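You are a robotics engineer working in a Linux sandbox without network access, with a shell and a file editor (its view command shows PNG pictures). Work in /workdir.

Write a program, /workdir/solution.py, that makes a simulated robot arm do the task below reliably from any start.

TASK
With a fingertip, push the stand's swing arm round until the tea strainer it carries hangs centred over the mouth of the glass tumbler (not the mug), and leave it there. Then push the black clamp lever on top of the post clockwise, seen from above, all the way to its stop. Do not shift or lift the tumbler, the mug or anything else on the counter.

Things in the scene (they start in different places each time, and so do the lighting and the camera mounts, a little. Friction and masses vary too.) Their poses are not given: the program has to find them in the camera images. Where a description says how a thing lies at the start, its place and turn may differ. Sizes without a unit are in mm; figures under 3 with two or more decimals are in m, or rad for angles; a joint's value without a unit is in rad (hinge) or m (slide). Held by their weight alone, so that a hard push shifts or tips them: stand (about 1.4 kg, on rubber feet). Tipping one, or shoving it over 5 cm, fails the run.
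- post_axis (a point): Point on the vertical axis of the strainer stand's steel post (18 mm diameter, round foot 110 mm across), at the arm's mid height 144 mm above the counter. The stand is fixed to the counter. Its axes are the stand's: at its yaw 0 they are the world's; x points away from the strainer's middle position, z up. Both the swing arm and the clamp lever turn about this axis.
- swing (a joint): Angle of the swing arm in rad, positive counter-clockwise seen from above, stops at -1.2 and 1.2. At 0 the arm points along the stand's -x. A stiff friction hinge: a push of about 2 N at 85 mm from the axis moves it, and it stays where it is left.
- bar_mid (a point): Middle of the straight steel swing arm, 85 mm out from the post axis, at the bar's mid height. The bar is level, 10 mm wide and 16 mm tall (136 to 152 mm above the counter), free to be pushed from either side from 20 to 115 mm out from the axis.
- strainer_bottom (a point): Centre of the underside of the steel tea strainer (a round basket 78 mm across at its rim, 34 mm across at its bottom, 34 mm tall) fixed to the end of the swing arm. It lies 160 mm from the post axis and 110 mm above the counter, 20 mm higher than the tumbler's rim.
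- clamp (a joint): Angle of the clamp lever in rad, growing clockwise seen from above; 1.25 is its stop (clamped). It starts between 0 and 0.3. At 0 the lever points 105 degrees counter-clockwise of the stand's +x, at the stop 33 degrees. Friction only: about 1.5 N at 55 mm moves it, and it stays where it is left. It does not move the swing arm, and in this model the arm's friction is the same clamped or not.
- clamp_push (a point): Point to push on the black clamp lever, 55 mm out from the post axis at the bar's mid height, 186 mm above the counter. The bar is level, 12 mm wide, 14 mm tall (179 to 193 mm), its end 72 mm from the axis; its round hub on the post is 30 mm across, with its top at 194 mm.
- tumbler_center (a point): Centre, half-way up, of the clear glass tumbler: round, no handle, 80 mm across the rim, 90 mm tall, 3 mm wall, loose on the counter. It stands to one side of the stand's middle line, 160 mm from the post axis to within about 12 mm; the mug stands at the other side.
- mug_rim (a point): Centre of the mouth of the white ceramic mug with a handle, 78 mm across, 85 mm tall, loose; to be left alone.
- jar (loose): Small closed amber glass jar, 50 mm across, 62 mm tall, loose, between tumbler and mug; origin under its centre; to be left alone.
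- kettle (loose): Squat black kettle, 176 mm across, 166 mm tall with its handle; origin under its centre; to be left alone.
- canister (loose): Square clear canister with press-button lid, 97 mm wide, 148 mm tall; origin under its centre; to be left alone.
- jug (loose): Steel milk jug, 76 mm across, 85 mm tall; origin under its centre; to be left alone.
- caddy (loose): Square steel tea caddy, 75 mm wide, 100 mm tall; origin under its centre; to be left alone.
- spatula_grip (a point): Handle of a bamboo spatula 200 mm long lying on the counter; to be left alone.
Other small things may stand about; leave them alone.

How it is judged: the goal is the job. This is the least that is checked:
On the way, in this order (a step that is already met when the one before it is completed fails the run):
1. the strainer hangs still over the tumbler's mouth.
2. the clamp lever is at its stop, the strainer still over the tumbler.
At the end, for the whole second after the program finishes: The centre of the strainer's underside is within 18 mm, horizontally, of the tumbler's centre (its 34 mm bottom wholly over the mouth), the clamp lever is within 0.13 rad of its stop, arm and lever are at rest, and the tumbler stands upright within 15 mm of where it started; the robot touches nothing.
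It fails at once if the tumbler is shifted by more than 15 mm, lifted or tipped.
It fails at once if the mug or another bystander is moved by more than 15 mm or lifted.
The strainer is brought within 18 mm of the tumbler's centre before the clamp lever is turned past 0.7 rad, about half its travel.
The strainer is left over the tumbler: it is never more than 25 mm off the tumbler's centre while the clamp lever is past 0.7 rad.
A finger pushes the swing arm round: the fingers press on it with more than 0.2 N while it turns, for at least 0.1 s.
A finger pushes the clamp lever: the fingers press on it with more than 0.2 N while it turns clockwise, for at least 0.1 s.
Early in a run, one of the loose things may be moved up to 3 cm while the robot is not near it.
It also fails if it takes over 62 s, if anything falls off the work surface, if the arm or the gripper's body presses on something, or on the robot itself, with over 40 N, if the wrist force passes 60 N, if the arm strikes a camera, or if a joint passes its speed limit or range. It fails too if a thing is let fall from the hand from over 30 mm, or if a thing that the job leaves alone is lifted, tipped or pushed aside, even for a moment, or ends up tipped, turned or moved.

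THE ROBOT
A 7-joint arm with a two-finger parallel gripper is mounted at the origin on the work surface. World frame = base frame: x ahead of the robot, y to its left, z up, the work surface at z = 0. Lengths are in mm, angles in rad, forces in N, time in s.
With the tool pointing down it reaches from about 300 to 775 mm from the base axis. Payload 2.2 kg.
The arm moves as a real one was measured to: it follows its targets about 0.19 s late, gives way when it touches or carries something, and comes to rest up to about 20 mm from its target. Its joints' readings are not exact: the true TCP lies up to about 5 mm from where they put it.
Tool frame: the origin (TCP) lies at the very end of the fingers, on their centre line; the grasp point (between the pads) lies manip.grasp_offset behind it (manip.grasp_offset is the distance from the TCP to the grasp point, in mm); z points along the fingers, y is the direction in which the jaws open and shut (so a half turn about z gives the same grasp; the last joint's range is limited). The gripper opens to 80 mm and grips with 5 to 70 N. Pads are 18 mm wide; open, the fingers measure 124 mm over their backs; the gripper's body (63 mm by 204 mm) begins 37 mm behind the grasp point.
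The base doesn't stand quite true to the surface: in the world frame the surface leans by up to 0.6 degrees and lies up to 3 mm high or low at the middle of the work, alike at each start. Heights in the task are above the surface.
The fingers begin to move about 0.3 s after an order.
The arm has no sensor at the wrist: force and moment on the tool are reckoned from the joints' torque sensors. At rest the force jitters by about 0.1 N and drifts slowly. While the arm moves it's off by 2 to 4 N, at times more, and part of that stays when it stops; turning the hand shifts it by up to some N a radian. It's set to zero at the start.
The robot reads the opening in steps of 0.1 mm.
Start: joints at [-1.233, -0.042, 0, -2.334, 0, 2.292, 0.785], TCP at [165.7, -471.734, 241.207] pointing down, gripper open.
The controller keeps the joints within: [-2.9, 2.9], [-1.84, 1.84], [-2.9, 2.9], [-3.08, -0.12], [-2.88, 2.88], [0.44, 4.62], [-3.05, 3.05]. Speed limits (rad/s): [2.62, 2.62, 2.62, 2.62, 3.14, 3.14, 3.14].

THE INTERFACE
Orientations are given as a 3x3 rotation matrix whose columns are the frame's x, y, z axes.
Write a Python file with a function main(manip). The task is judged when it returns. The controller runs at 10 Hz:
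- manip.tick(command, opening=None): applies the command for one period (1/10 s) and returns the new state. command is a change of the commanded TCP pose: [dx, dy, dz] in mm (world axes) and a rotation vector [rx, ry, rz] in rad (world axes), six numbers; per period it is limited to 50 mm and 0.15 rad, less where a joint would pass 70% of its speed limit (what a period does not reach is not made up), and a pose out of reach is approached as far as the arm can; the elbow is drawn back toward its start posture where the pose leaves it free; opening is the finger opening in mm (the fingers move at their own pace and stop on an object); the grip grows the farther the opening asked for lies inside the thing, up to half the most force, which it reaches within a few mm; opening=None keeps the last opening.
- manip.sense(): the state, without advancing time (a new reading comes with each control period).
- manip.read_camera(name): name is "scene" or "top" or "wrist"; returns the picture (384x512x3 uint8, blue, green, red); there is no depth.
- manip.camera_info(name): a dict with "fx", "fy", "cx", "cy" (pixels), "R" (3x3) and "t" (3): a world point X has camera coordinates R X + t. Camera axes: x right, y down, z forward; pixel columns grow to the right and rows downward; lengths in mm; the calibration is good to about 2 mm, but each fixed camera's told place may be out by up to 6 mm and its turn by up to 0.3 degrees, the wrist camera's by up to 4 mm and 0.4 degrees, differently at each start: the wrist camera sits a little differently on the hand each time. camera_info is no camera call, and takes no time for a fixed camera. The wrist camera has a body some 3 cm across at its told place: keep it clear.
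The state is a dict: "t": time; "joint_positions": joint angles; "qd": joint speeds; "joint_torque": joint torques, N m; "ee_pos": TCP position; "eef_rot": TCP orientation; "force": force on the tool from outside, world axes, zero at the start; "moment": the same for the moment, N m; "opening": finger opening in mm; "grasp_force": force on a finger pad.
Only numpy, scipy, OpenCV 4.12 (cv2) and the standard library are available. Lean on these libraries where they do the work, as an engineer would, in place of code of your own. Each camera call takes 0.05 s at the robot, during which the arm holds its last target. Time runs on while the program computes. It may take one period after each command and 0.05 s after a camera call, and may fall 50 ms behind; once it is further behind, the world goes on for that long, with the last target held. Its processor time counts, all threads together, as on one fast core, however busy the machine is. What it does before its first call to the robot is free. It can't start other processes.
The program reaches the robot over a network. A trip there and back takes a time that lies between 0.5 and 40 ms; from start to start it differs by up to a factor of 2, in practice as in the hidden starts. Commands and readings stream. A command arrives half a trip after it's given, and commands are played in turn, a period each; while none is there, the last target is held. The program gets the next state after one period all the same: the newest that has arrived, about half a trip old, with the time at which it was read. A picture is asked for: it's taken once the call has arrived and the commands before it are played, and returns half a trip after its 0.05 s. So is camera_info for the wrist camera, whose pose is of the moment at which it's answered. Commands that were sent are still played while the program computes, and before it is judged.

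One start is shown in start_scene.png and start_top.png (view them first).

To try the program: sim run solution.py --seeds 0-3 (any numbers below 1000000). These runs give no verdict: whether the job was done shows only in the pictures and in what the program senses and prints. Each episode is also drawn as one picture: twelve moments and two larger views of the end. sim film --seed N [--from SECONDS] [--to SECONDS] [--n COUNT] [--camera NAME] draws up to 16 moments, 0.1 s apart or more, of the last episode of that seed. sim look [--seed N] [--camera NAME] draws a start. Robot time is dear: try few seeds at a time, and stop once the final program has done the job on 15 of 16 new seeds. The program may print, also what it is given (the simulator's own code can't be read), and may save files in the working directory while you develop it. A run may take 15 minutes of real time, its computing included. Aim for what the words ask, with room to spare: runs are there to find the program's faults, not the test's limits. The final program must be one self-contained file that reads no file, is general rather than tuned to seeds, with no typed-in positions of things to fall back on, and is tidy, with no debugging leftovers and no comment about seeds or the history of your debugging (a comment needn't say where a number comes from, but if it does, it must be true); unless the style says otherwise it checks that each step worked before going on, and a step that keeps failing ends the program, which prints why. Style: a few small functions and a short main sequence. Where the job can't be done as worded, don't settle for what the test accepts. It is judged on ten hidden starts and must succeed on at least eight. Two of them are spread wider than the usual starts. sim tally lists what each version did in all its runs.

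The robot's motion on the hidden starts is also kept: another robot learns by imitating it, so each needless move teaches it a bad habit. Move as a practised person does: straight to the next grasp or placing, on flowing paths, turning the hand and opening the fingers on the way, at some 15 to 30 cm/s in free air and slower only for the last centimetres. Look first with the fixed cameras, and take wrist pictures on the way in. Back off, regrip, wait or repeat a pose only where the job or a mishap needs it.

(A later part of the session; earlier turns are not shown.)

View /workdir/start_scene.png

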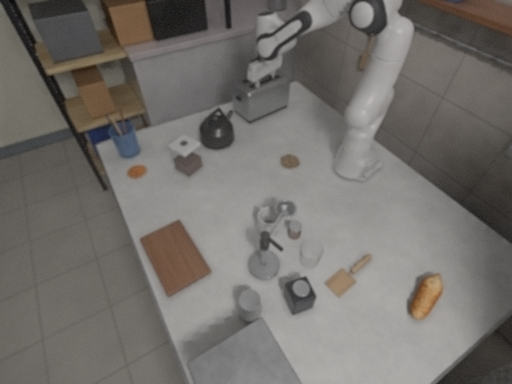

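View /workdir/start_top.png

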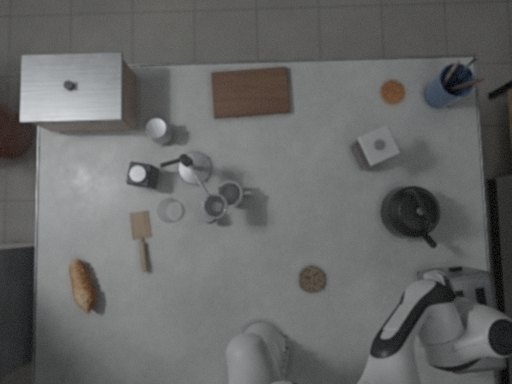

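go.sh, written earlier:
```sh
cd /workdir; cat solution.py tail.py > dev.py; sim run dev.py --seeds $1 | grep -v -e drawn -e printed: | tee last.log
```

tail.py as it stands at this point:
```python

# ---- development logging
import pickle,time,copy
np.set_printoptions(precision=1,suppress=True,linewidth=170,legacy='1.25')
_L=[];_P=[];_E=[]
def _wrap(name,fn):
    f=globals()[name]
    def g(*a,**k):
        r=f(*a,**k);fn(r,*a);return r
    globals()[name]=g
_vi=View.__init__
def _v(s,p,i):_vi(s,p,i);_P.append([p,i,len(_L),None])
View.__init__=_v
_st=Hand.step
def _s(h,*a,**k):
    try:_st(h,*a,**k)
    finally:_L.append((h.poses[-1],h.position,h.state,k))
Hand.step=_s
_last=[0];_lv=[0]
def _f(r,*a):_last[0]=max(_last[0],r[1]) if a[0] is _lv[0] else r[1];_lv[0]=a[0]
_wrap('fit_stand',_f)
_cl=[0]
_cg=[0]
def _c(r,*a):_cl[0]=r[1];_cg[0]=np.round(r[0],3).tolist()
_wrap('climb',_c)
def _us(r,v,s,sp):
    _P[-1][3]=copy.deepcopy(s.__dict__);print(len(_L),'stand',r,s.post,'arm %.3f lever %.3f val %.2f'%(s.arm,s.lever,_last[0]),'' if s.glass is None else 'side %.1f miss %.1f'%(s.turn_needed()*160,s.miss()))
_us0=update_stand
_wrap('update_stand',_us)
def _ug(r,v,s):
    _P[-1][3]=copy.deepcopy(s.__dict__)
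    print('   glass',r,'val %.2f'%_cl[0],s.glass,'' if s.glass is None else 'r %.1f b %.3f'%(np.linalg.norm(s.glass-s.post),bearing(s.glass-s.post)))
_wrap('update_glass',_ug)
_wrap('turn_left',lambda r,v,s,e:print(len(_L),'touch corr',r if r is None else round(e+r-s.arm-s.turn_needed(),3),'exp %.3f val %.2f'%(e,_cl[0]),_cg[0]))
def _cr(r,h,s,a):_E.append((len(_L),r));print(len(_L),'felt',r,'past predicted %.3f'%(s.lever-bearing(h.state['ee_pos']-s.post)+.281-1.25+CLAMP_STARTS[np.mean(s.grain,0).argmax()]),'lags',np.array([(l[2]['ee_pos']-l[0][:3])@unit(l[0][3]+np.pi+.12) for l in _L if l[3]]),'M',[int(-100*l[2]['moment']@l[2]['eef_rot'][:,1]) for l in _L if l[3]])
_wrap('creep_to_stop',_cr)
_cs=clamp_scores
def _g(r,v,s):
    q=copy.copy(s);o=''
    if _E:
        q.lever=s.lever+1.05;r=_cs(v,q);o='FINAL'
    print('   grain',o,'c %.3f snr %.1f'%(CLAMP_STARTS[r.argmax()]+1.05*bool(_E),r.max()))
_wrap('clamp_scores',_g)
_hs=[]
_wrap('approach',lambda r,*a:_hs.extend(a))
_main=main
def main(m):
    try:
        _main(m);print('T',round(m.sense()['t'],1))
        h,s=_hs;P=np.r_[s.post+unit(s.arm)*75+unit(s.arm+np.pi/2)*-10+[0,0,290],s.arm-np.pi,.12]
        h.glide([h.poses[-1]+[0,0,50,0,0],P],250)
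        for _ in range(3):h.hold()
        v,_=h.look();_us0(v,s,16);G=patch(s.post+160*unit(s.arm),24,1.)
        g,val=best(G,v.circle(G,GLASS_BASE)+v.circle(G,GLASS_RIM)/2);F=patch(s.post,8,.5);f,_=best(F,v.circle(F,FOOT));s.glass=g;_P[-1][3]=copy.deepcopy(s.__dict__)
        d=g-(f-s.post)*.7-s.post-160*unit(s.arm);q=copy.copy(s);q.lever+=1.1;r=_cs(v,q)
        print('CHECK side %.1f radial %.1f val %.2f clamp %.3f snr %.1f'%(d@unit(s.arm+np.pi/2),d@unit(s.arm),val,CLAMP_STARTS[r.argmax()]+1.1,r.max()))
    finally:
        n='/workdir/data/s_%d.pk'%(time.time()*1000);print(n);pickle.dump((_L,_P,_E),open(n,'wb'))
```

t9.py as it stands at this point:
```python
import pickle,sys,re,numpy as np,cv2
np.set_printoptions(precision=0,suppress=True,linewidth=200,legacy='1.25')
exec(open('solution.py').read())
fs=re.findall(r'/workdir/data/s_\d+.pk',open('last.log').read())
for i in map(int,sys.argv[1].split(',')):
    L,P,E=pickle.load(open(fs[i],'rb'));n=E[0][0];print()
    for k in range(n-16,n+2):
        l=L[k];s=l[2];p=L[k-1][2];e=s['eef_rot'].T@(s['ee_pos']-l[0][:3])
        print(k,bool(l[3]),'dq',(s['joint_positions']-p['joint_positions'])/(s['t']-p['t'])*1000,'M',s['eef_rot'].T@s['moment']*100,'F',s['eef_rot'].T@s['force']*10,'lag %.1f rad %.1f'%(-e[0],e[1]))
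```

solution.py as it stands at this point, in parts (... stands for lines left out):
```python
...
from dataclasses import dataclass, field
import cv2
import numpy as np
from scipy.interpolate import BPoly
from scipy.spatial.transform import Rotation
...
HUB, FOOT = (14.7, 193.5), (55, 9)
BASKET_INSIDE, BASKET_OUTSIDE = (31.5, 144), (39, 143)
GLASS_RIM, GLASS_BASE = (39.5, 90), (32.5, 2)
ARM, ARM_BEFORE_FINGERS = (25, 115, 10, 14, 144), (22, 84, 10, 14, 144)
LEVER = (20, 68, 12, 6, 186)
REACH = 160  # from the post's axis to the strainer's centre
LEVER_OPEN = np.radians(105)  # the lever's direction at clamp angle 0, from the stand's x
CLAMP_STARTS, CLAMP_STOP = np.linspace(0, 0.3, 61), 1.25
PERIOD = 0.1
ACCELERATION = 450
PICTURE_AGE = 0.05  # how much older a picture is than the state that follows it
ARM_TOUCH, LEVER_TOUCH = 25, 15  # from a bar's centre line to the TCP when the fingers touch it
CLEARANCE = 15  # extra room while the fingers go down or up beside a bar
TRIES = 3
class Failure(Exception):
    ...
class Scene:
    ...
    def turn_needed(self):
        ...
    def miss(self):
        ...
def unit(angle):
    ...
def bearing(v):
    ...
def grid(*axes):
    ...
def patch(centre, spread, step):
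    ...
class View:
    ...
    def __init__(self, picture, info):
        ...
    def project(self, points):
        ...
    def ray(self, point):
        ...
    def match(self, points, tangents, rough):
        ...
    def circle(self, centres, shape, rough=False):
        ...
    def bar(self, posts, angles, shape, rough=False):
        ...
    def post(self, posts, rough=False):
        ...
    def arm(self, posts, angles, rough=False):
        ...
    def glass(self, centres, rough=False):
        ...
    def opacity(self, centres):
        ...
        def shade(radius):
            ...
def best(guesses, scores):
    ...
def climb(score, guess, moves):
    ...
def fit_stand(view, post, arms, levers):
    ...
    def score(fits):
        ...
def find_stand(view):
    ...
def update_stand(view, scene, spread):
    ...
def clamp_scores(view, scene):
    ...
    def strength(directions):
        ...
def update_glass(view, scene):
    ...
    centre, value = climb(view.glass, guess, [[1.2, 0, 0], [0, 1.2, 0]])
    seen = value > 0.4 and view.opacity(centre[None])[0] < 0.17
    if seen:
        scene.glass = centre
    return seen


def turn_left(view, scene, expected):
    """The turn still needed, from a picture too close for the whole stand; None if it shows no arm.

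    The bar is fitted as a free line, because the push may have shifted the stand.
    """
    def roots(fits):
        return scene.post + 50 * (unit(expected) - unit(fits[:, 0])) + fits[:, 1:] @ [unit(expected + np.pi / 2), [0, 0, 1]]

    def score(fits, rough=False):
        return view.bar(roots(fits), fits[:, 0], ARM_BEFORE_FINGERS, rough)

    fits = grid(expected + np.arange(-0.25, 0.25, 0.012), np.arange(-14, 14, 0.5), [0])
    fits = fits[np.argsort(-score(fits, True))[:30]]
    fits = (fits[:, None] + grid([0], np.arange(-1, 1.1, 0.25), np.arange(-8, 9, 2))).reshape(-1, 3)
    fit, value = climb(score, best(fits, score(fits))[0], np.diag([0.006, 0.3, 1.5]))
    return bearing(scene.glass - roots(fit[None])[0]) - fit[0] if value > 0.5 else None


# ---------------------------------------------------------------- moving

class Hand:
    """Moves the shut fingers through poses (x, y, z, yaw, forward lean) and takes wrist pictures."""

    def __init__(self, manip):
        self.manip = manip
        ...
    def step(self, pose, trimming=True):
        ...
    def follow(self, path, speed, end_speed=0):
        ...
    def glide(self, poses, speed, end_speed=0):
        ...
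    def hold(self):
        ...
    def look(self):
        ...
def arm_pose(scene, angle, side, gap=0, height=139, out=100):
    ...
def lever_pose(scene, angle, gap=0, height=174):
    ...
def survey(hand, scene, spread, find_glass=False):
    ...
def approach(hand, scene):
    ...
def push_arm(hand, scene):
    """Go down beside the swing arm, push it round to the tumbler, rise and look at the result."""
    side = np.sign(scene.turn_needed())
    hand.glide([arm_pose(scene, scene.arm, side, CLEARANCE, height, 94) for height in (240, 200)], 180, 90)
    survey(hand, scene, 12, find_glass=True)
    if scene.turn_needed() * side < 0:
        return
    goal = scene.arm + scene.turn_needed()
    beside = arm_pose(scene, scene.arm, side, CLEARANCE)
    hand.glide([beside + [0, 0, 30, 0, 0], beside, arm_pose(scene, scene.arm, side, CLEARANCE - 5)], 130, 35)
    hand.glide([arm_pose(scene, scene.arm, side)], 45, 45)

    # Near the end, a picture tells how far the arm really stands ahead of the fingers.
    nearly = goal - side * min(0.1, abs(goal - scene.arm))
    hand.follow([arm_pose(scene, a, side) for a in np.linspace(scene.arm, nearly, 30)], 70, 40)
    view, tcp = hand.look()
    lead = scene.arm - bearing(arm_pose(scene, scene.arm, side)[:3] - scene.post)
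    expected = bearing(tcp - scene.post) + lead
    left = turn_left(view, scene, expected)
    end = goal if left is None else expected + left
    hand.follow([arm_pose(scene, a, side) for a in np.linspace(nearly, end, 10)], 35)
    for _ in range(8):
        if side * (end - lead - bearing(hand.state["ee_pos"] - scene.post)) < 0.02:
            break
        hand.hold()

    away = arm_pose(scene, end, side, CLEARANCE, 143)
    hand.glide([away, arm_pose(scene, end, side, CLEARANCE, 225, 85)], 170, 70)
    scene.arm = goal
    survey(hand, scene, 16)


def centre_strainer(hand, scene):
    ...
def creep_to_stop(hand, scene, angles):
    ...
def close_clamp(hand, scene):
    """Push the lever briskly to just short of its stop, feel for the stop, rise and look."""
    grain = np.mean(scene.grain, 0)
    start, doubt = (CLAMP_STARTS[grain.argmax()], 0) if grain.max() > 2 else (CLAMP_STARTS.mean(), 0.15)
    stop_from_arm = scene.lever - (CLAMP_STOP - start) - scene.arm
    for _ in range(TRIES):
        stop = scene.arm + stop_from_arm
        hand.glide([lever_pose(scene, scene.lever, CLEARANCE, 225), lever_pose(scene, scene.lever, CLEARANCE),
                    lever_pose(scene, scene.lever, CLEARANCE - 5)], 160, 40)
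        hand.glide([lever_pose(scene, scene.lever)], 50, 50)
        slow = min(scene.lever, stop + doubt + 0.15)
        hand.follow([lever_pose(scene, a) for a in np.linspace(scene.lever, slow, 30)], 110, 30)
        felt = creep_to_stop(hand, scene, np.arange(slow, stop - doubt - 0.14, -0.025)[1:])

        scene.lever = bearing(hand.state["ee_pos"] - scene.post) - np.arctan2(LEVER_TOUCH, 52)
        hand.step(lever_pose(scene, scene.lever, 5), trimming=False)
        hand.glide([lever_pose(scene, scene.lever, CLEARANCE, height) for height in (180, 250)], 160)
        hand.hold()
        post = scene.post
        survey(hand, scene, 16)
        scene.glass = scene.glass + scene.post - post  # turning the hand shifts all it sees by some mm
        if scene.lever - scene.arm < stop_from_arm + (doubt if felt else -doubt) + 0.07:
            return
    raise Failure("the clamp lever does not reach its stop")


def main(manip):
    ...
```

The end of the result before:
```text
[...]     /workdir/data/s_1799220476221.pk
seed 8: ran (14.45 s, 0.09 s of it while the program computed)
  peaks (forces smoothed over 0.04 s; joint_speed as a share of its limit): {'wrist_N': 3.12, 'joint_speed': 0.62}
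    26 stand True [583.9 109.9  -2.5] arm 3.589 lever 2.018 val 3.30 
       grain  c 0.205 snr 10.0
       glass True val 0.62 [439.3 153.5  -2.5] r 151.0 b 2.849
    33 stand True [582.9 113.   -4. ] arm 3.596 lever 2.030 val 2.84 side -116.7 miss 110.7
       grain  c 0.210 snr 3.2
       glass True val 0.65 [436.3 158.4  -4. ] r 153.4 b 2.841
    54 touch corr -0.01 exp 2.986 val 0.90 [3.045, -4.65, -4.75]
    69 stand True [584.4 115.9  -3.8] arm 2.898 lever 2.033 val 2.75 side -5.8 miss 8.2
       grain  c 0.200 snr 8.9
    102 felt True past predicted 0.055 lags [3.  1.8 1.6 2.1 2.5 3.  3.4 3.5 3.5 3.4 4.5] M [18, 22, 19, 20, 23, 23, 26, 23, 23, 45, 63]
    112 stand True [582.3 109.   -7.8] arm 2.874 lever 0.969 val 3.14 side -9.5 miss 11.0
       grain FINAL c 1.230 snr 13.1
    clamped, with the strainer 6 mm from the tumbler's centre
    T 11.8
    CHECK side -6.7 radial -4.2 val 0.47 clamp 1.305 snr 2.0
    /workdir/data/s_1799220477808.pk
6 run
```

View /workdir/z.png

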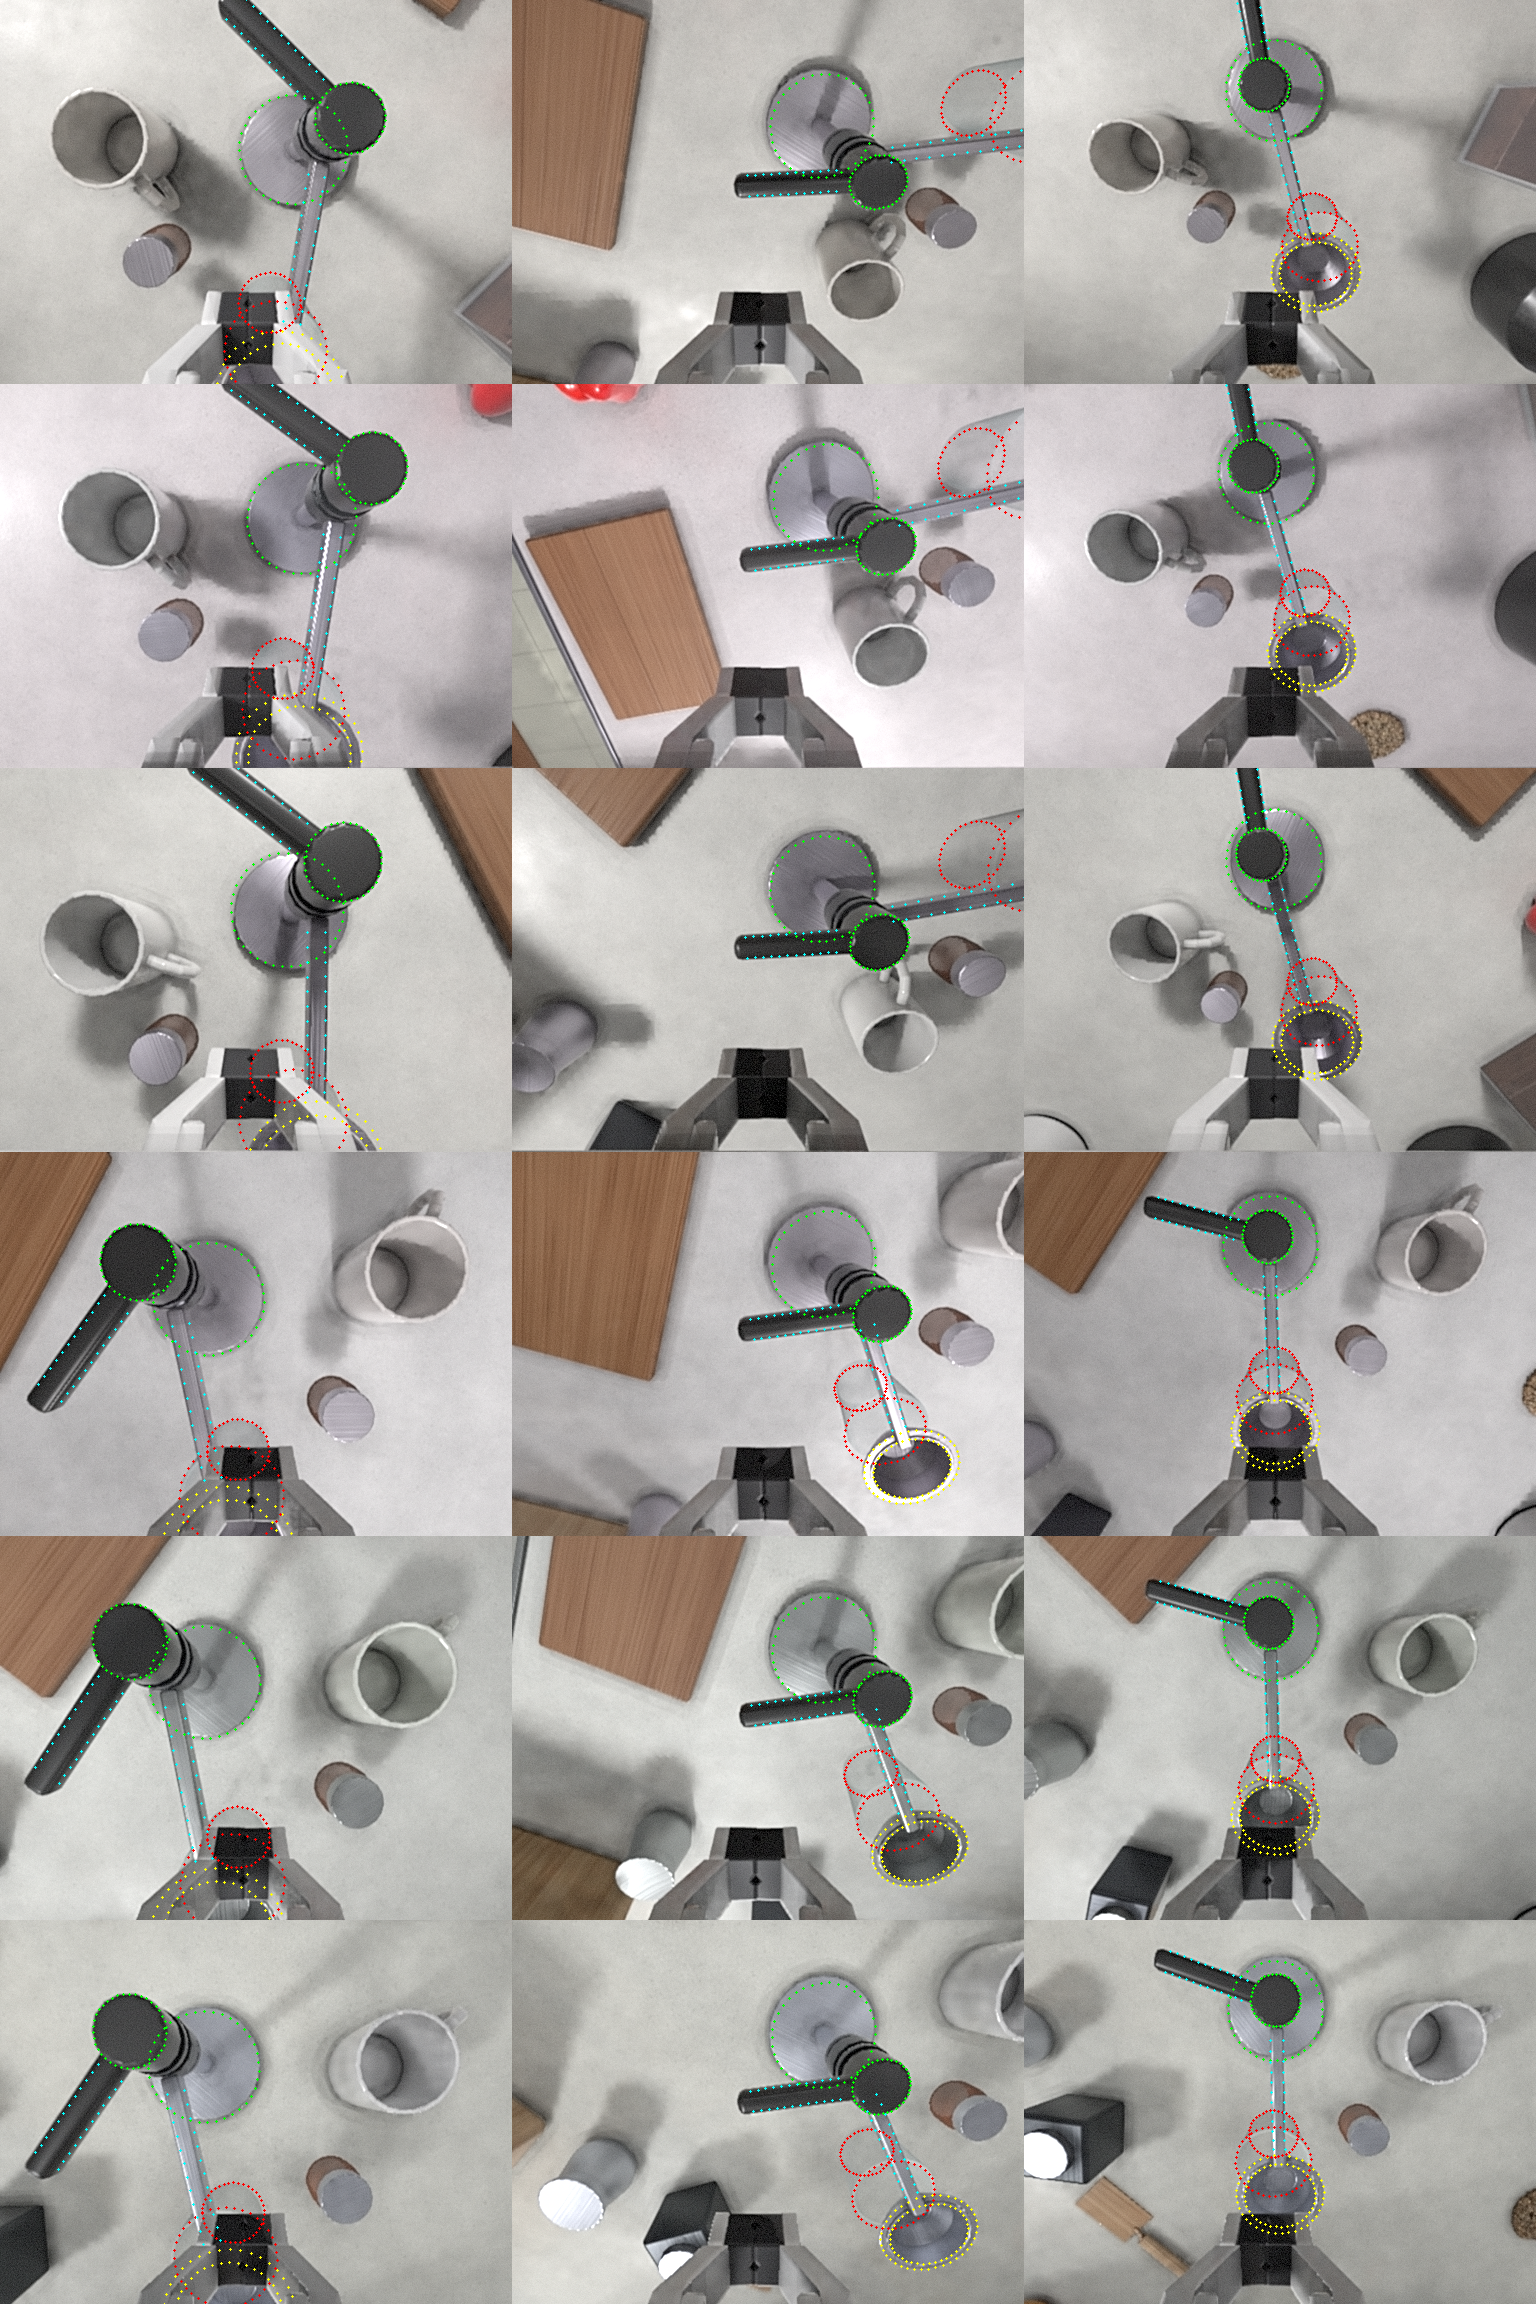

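```bash
cd /workdir; python3 - <<'E'
s=open('solution.py').read()
a=s.index("def turn_left(");b=s.index("# ---------------------------------------------------------------- moving")
s=s[:a]+'''def fit_touched_bar(view, post, expected, shape):
    """Root and direction of the bar at the fingers, or the expected ones if it does not show.

    The picture is too close for the whole stand, which the push may also have shifted, so the
    bar is fitted as a free line: direction, sideways shift and height.
    """
    def roots(fits):
        shifts = fits[:, 1:] @ [unit(expected + np.pi / 2), [0, 0, 1]]
        return post + 50 * (unit(expected) - unit(fits[:, 0])) + shifts

    def score(fits, rough=False):
        return view.bar(roots(fits), fits[:, 0], shape, rough)

    fits = grid(expected + np.arange(-0.25, 0.25, 0.012), np.arange(-14, 14, 0.5), [0])
    fits = fits[np.argsort(-score(fits, True))[:30]]
    fits = (fits[:, None] + grid([0], np.arange(-1, 1.1, 0.25), np.arange(-8, 9, 2))).reshape(-1, 3)
    fit, value = climb(score, best(fits, score(fits))[0], np.diag([0.006, 0.3, 1.5]))
    return (roots(fit[None])[0], fit[0]) if value > 0.5 else (post, expected)


'''+s[b:]
s=s.replace('''    left = turn_left(view, scene, expected)
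    end = goal if left is None else expected + left
''','''    root, angle = fit_touched_bar(view, scene.post, expected, ARM_BEFORE_FINGERS)
    end = expected + bearing(scene.glass - root) - angle
''')
s=s.replace("stop + doubt + 0.15)","stop + doubt + 0.2)").replace("        felt = creep_to_stop(","        view, tcp = hand.look();hand.tcp=tcp\n        felt = creep_to_stop(")
open('solution.py','w').write(s)
t=open('tail.py').read()
import re
t=re.sub(r"_wrap\('turn_left'.*\n","_wrap('fit_touched_bar',lambda r,v,p,e,sh:print(len(_L),'touch ahead %.3f val %.2f'%(r[1]-e,_cl[0]),_cg[0]))\n",t)
t=t.replace("_E.append((len(_L),r))","_E.append((len(_L),r,h.tcp,copy.deepcopy(s.__dict__)))")
open('tail.py','w').write(t)
E
bash go.sh 3-8 | grep -e seed -e felt -e CHECK -e peaks -e FINAL
cat > t12.py <<'E'
import pickle,sys,re,numpy as np,cv2
np.set_printoptions(precision=1,suppress=True,linewidth=200,legacy='1.25')
exec(open('solution.py').read());exec(open('ov.py').read())
fs=re.findall(r'/workdir/data/s_\d+.pk',open('last.log').read());O=[]
_c=climb
def climb(*a):
    global val
    r=_c(*a);val=r;return r
for f in fs:
    L,P,E=pickle.load(open(f,'rb'));n,felt,tcp,s=E[0];s=Scene(**s);p=[q for q in P if q[2]<n][-1];v=View(p[0],p[1])
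    e=bearing(tcp-s.post)-.281;stop=s.lever-1.25+CLAMP_STARTS[np.mean(s.grain,0).argmax()]
    root,a=fit_touched_bar(v,s.post,e,LEVER);print('ahead %.3f'%(e-a),np.round(val[0],3).tolist(),round(val[1],2),end=' ')
    q=Scene(s.post,s.arm,a+.85);s2=Scene(s.post,s.arm,a);ok=update_stand(v,s2,12);print(ok,'full %.3f'%(e-s2.lever),s2.post-s.post)
    print('    ',' '.join('%.3f/%.1f/%d'%(stop-(bearing(l[2]['ee_pos']-s.post)-.281),(l[2]['ee_pos']-l[0][:3])@unit(l[0][3]+np.pi+.12),-100*l[2]['moment']@l[2]['eef_rot'][:,1]) for l in L[p[2]:n]))
    O.append(overlay(p[0],v,Scene(root,s.arm,a),1))
cv2.imwrite('z.png',np.vstack([np.hstack(O[:3]),np.hstack(O[3:6])]))
E
python3 t12.py
```

View /workdir/z.png

```text
seed 3: ran (14.18 s, 0.06 s of it while the program computed)
  peaks (forces smoothed over 0.04 s; joint_speed as a share of its limit): {'wrist_N': 3.99, 'joint_speed': 0.71}
    94 felt True past predicted -0.011 lags [0.8 0.7 0.9 1.1 1.2 1.3 1.3 1.4 2.1] M [40, 42, 45, 43, 42, 40, 38, 38, 53]
       grain FINAL c 1.215 snr 26.3
    CHECK side 5.8 radial 5.2 val 0.39 clamp 1.220 snr 6.0
seed 4: ran (14.34 s, 0.07 s of it while the program computed)
  peaks (forces smoothed over 0.04 s; joint_speed as a share of its limit): {'wrist_N': 3.0, 'joint_speed': 0.68}
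    96 felt True past predicted 0.039 lags [1.7 2.3 2.7 2.8 2.9 3.  3.  3.2 3.3 3.3 3.5 4. ] M [32, 33, 49, 45, 58, 55, 51, 51, 47, 56, 59, 85]
       grain FINAL c 1.225 snr 8.6
    CHECK side 3.8 radial -2.2 val 0.56 clamp 1.200 snr 2.1
seed 5: ran (14.19 s, 0.14 s of it while the program computed)
  peaks (forces smoothed over 0.04 s; joint_speed as a share of its limit): {'wrist_N': 4.77, 'joint_speed': 0.71}
    93 felt False past predicted 0.076 lags [1.1 0.7 0.8 0.8 0.7 0.7 0.7 1.2 1.9 2.3 2.5 2.6 2.6] M [39, 70, 50, 61, 58, 47, 50, 59, 49, 59, 57, 61, 43]
       grain FINAL c 1.190 snr 6.3
    CHECK side 5.1 radial 0.3 val 0.42 clamp 1.240 snr 9.2
seed 6: ran (14.07 s, 0.12 s of it while the program computed)
  peaks (forces smoothed over 0.04 s; joint_speed as a share of its limit): {'wrist_N': 2.9, 'joint_speed': 0.61}
    97 felt True past predicted 0.033 lags [1.1 1.1 1.6 1.9 2.1 2.2 2.3 2.5 2.6 2.8 3.  4.1] M [37, 29, 13, 14, 20, 20, 25, 33, 44, 61, 57, 82]
       grain FINAL c 1.230 snr 7.0
    CHECK side 1.7 radial -3.0 val 0.54 clamp 1.275 snr 2.8
seed 7: ran (15.39 s, 0.12 s of it while the program computed)
  peaks (forces smoothed over 0.04 s; joint_speed as a share of its limit): {'wrist_N': 2.96, 'joint_speed': 0.61}
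    111 felt False past predicted 0.059 lags [0.8 1.5 2.3 3.1 3.9 4.3 4.4 4.2 4.2 4.1 4.2 4.1 4.6] M [55, 56, 47, 44, 43, 44, 50, 45, 43, 29, 23, 18, 40]
       grain FINAL c 1.225 snr 21.1
    CHECK side 2.4 radial 2.5 val 0.49 clamp 1.290 snr 2.4
seed 8: ran (14.62 s, 0.09 s of it while the program computed)
  peaks (forces smoothed over 0.04 s; joint_speed as a share of its limit): {'wrist_N': 3.12, 'joint_speed': 0.62}
    103 felt True past predicted 0.053 lags [2.1 1.2 1.2 1.6 2.1 2.7 3.1 3.5 3.7 3.6 3.5 3.5 4.6] M [15, 16, 21, 20, 19, 18, 24, 21, 25, 24, 29, 41, 60]
       grain FINAL c 1.225 snr 12.7
    CHECK side -6.5 radial -3.3 val 0.49 clamp 1.355 snr 2.0
ahead 0.000 [0.686, 5.675, -4.0] 0.45 False full 0.000 [0. 0. 0.]
     -0.200/0.8/40 -0.168/0.7/42 -0.143/0.9/45 -0.120/1.1/43 -0.096/1.2/42 -0.073/1.3/40 -0.048/1.3/38 -0.024/1.4/38 -0.011/2.1/53
ahead 0.017 [0.256, 3.65, -2.0] 0.69 False full 0.017 [0. 0. 0.]
     -0.202/1.7/32 -0.184/2.3/33 -0.166/2.7/49 -0.143/2.8/45 -0.120/2.9/58 -0.097/3.0/55 -0.072/3.0/51 -0.049/3.2/51 -0.026/3.3/47 -0.001/3.3/56 0.021/3.5/59 0.039/4.0/85
ahead 0.092 [1.239, 3.5, -2.0] 0.67 False full 0.092 [0. 0. 0.]
     -0.212/1.1/39 -0.178/0.7/70 -0.154/0.8/50 -0.129/0.8/61 -0.101/0.7/58 -0.075/0.7/47 -0.048/0.7/50 -0.030/1.2/59 -0.017/1.9/49 0.001/2.3/59 0.024/2.5/57 0.050/2.6/61 0.076/2.6/43
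ahead -0.016 [0.823, 2.225, -2.375] 0.73 True full -0.010 [-3.9 -5.1  1. ]
     -0.196/1.1/37 -0.170/1.1/29 -0.151/1.6/13 -0.131/1.9/14 -0.109/2.1/20 -0.085/2.2/20 -0.062/2.3/25 -0.040/2.5/33 -0.016/2.6/44 0.006/2.8/61 0.028/3.0/57 0.033/4.1/82
ahead 0.022 [0.873, 4.075, -2.0] 0.67 True full 0.019 [-6.4 -4.7 -1.2]
     -0.189/0.8/55 -0.172/1.5/56 -0.159/2.3/47 -0.145/3.1/44 -0.130/3.9/43 -0.111/4.3/44 -0.087/4.4/50 -0.060/4.2/45 -0.034/4.2/43 -0.008/4.1/29 0.016/4.2/23 0.042/4.1/18 0.059/4.6/40
ahead 0.011 [1.309, 4.575, -4.0] 0.55 False full 0.011 [0. 0. 0.]
     -0.219/2.1/15 -0.177/1.2/16 -0.150/1.2/21 -0.130/1.6/20 -0.111/2.1/19 -0.092/2.7/18 -0.073/3.1/24 -0.053/3.5/21 -0.031/3.7/25 -0.005/3.6/24 0.021/3.5/29 0.047/3.5/41 0.053/4.6/60
```

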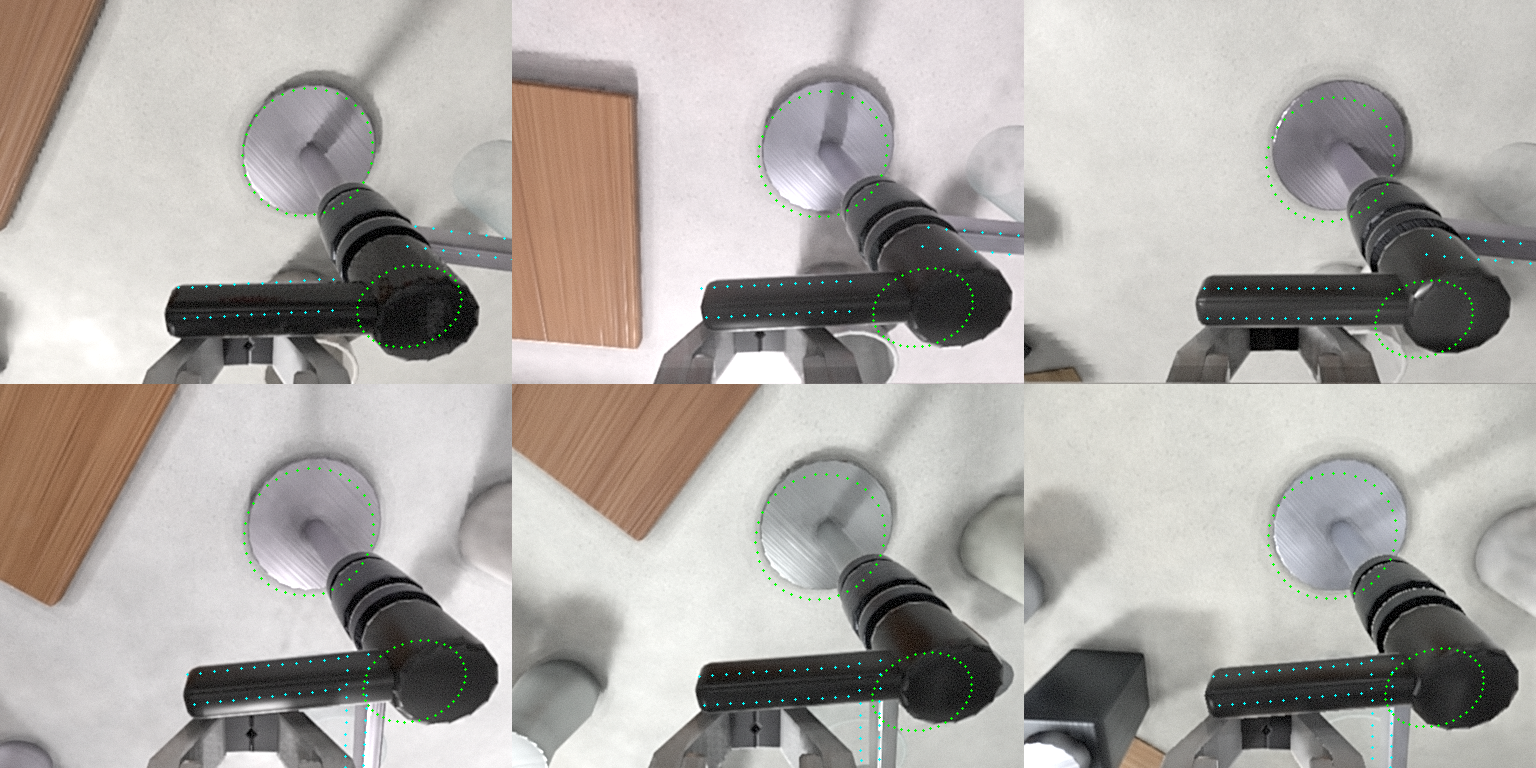

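```bash
cd /workdir; cat > t13.py <<'E'
import pickle,sys,re,numpy as np,cv2,copy
np.set_printoptions(precision=1,suppress=True,linewidth=200,legacy='1.25')
exec(open('solution.py').read());exec(open('ov.py').read())
fs=re.findall(r'/workdir/data/s_\d+.pk',open('last.log').read());O=[]
def wide(v,s,e):
    G=np.vstack([patch(s.post+[0,0,z],14,1) for z in range(-8,12,1)]);sc=v.circle(G,HUB,True)+v.circle(G,FOOT,True)/2;G=G[np.argsort(-sc)[:300]]
    h,hv=best(G,v.circle(G,HUB)+v.circle(G,FOOT,True)/2);out=[]
    for th in (4,6,8,10,12,14):
        F=grid(e+np.arange(-.2,.2,.004),np.arange(-3,3,.25));f,val=best(F,v.bar(h+unit(e+np.pi/2)*F[:,1:],F[:,0],(22,68,12,th,186)));out.append((val,th,f[0],f[1]))
    val,th,a,sd=max(out);q=Scene(h,s.arm,a+.95);g=clamp_scores(v,q)
    F=patch(h,10,.5);f,_=best(F,v.circle(F,FOOT))
    return h,a,CLAMP_STARTS[g.argmax()]+.95,'%s hv %.2f lever val %.2f th %d side %.1f snr %.1f foot %s'%(h-s.post,hv,val,th,sd,g.max(),f-h)
for f,on in zip(fs,(-.02,.03,-.04,.028,.052,.045)):
    L,P,E=pickle.load(open(f,'rb'));n,felt,tcp,s=E[0];s=Scene(**s);p=[q for q in P if q[2]<n][-1];v=View(p[0],p[1])
    e=bearing(tcp-s.post)-.281;stop=s.lever-1.25+CLAMP_STARTS[np.mean(s.grain,0).argmax()]
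    h,a,c,t=wide(v,s,e);print('ahead %.3f sum %.3f c at stall %.3f'%(e-a,e-a+on,c+e-stop+on),t)
    O.append(overlay(p[0],v,Scene(h,s.arm,a),1))
    p=P[-2];q=Scene(**p[3]);h,a,c,t=wide(View(p[0],p[1]),q,q.lever);print('      final c %.3f'%c,t)
cv2.imwrite('z.png',np.vstack([np.hstack(O[:3]),np.hstack(O[3:6])]))
E
sed -i 's/^def wide/CLAMP_STARTS0=CLAMP_STARTS\ndef wide/; s/q=Scene(h,s.arm,a+.95);g=clamp_scores(v,q)/q=Scene(h,s.arm,a);globals()["CLAMP_STARTS"]=np.arange(.8,1.4,.005);g=clamp_scores(v,q);cc=CLAMP_STARTS[g.argmax()];globals()["CLAMP_STARTS"]=CLAMP_STARTS0/; s/return h,a,CLAMP_STARTS\[g.argmax()\]+.95/return h,a,cc/' t13.py; python3 t13.py
```

View /workdir/z.png

```text
ahead 0.048 sum 0.028 c at stall 1.277 [-1. -1.  5.] hv 0.79 lever val 0.98 th 8 side 2.2 snr 79.0 foot [ 3.  -0.5  0. ]
      final c 1.230 [1. 0. 2.] hv 0.88 lever val 1.03 th 6 side 0.5 snr 25.5 foot [ 4.5 -2.5  0. ]
ahead 0.012 sum 0.042 c at stall 1.273 [-5. -3.  4.] hv 0.80 lever val 0.97 th 8 side 2.2 snr 51.2 foot [2.5 0.  0. ]
      final c 1.235 [0. 0. 0.] hv 0.97 lever val 0.99 th 6 side 1.0 snr 7.6 foot [ 4. -3.  0.]
ahead 0.092 sum 0.052 c at stall 1.314 [-3. -6.  3.] hv 0.90 lever val 0.97 th 8 side 1.8 snr 31.8 foot [ 6.  -0.5  0. ]
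      final c 1.210 [0. 0. 0.] hv 1.11 lever val 0.99 th 4 side 1.2 snr 6.3 foot [ 7. -2.  0.]
ahead -0.024 sum 0.004 c at stall 1.251 [-4. -5.  1.] hv 0.88 lever val 0.85 th 10 side 1.0 snr 48.2 foot [ 4.  -2.5  0. ]
      final c 1.245 [0. 0. 0.] hv 1.08 lever val 1.00 th 6 side 0.8 snr 5.6 foot [ 4.5 -3.   0. ]
ahead 0.016 sum 0.068 c at stall 1.306 [-2. -5.  2.] hv 0.81 lever val 1.05 th 8 side 2.0 snr 57.1 foot [ 3. -1.  0.]
      final c 1.235 [1. 0. 2.] hv 1.15 lever val 1.01 th 6 side 0.5 snr 20.9 foot [ 5.  -1.5  0. ]
ahead 0.032 sum 0.077 c at stall 1.312 [-4. -6.  0.] hv 0.89 lever val 0.93 th 8 side 1.8 snr 30.3 foot [ 6.  -0.5  0. ]
      final c 1.230 [1. 0. 2.] hv 1.14 lever val 0.94 th 6 side 0.5 snr 13.4 foot [ 4.  -1.5  0. ]
```

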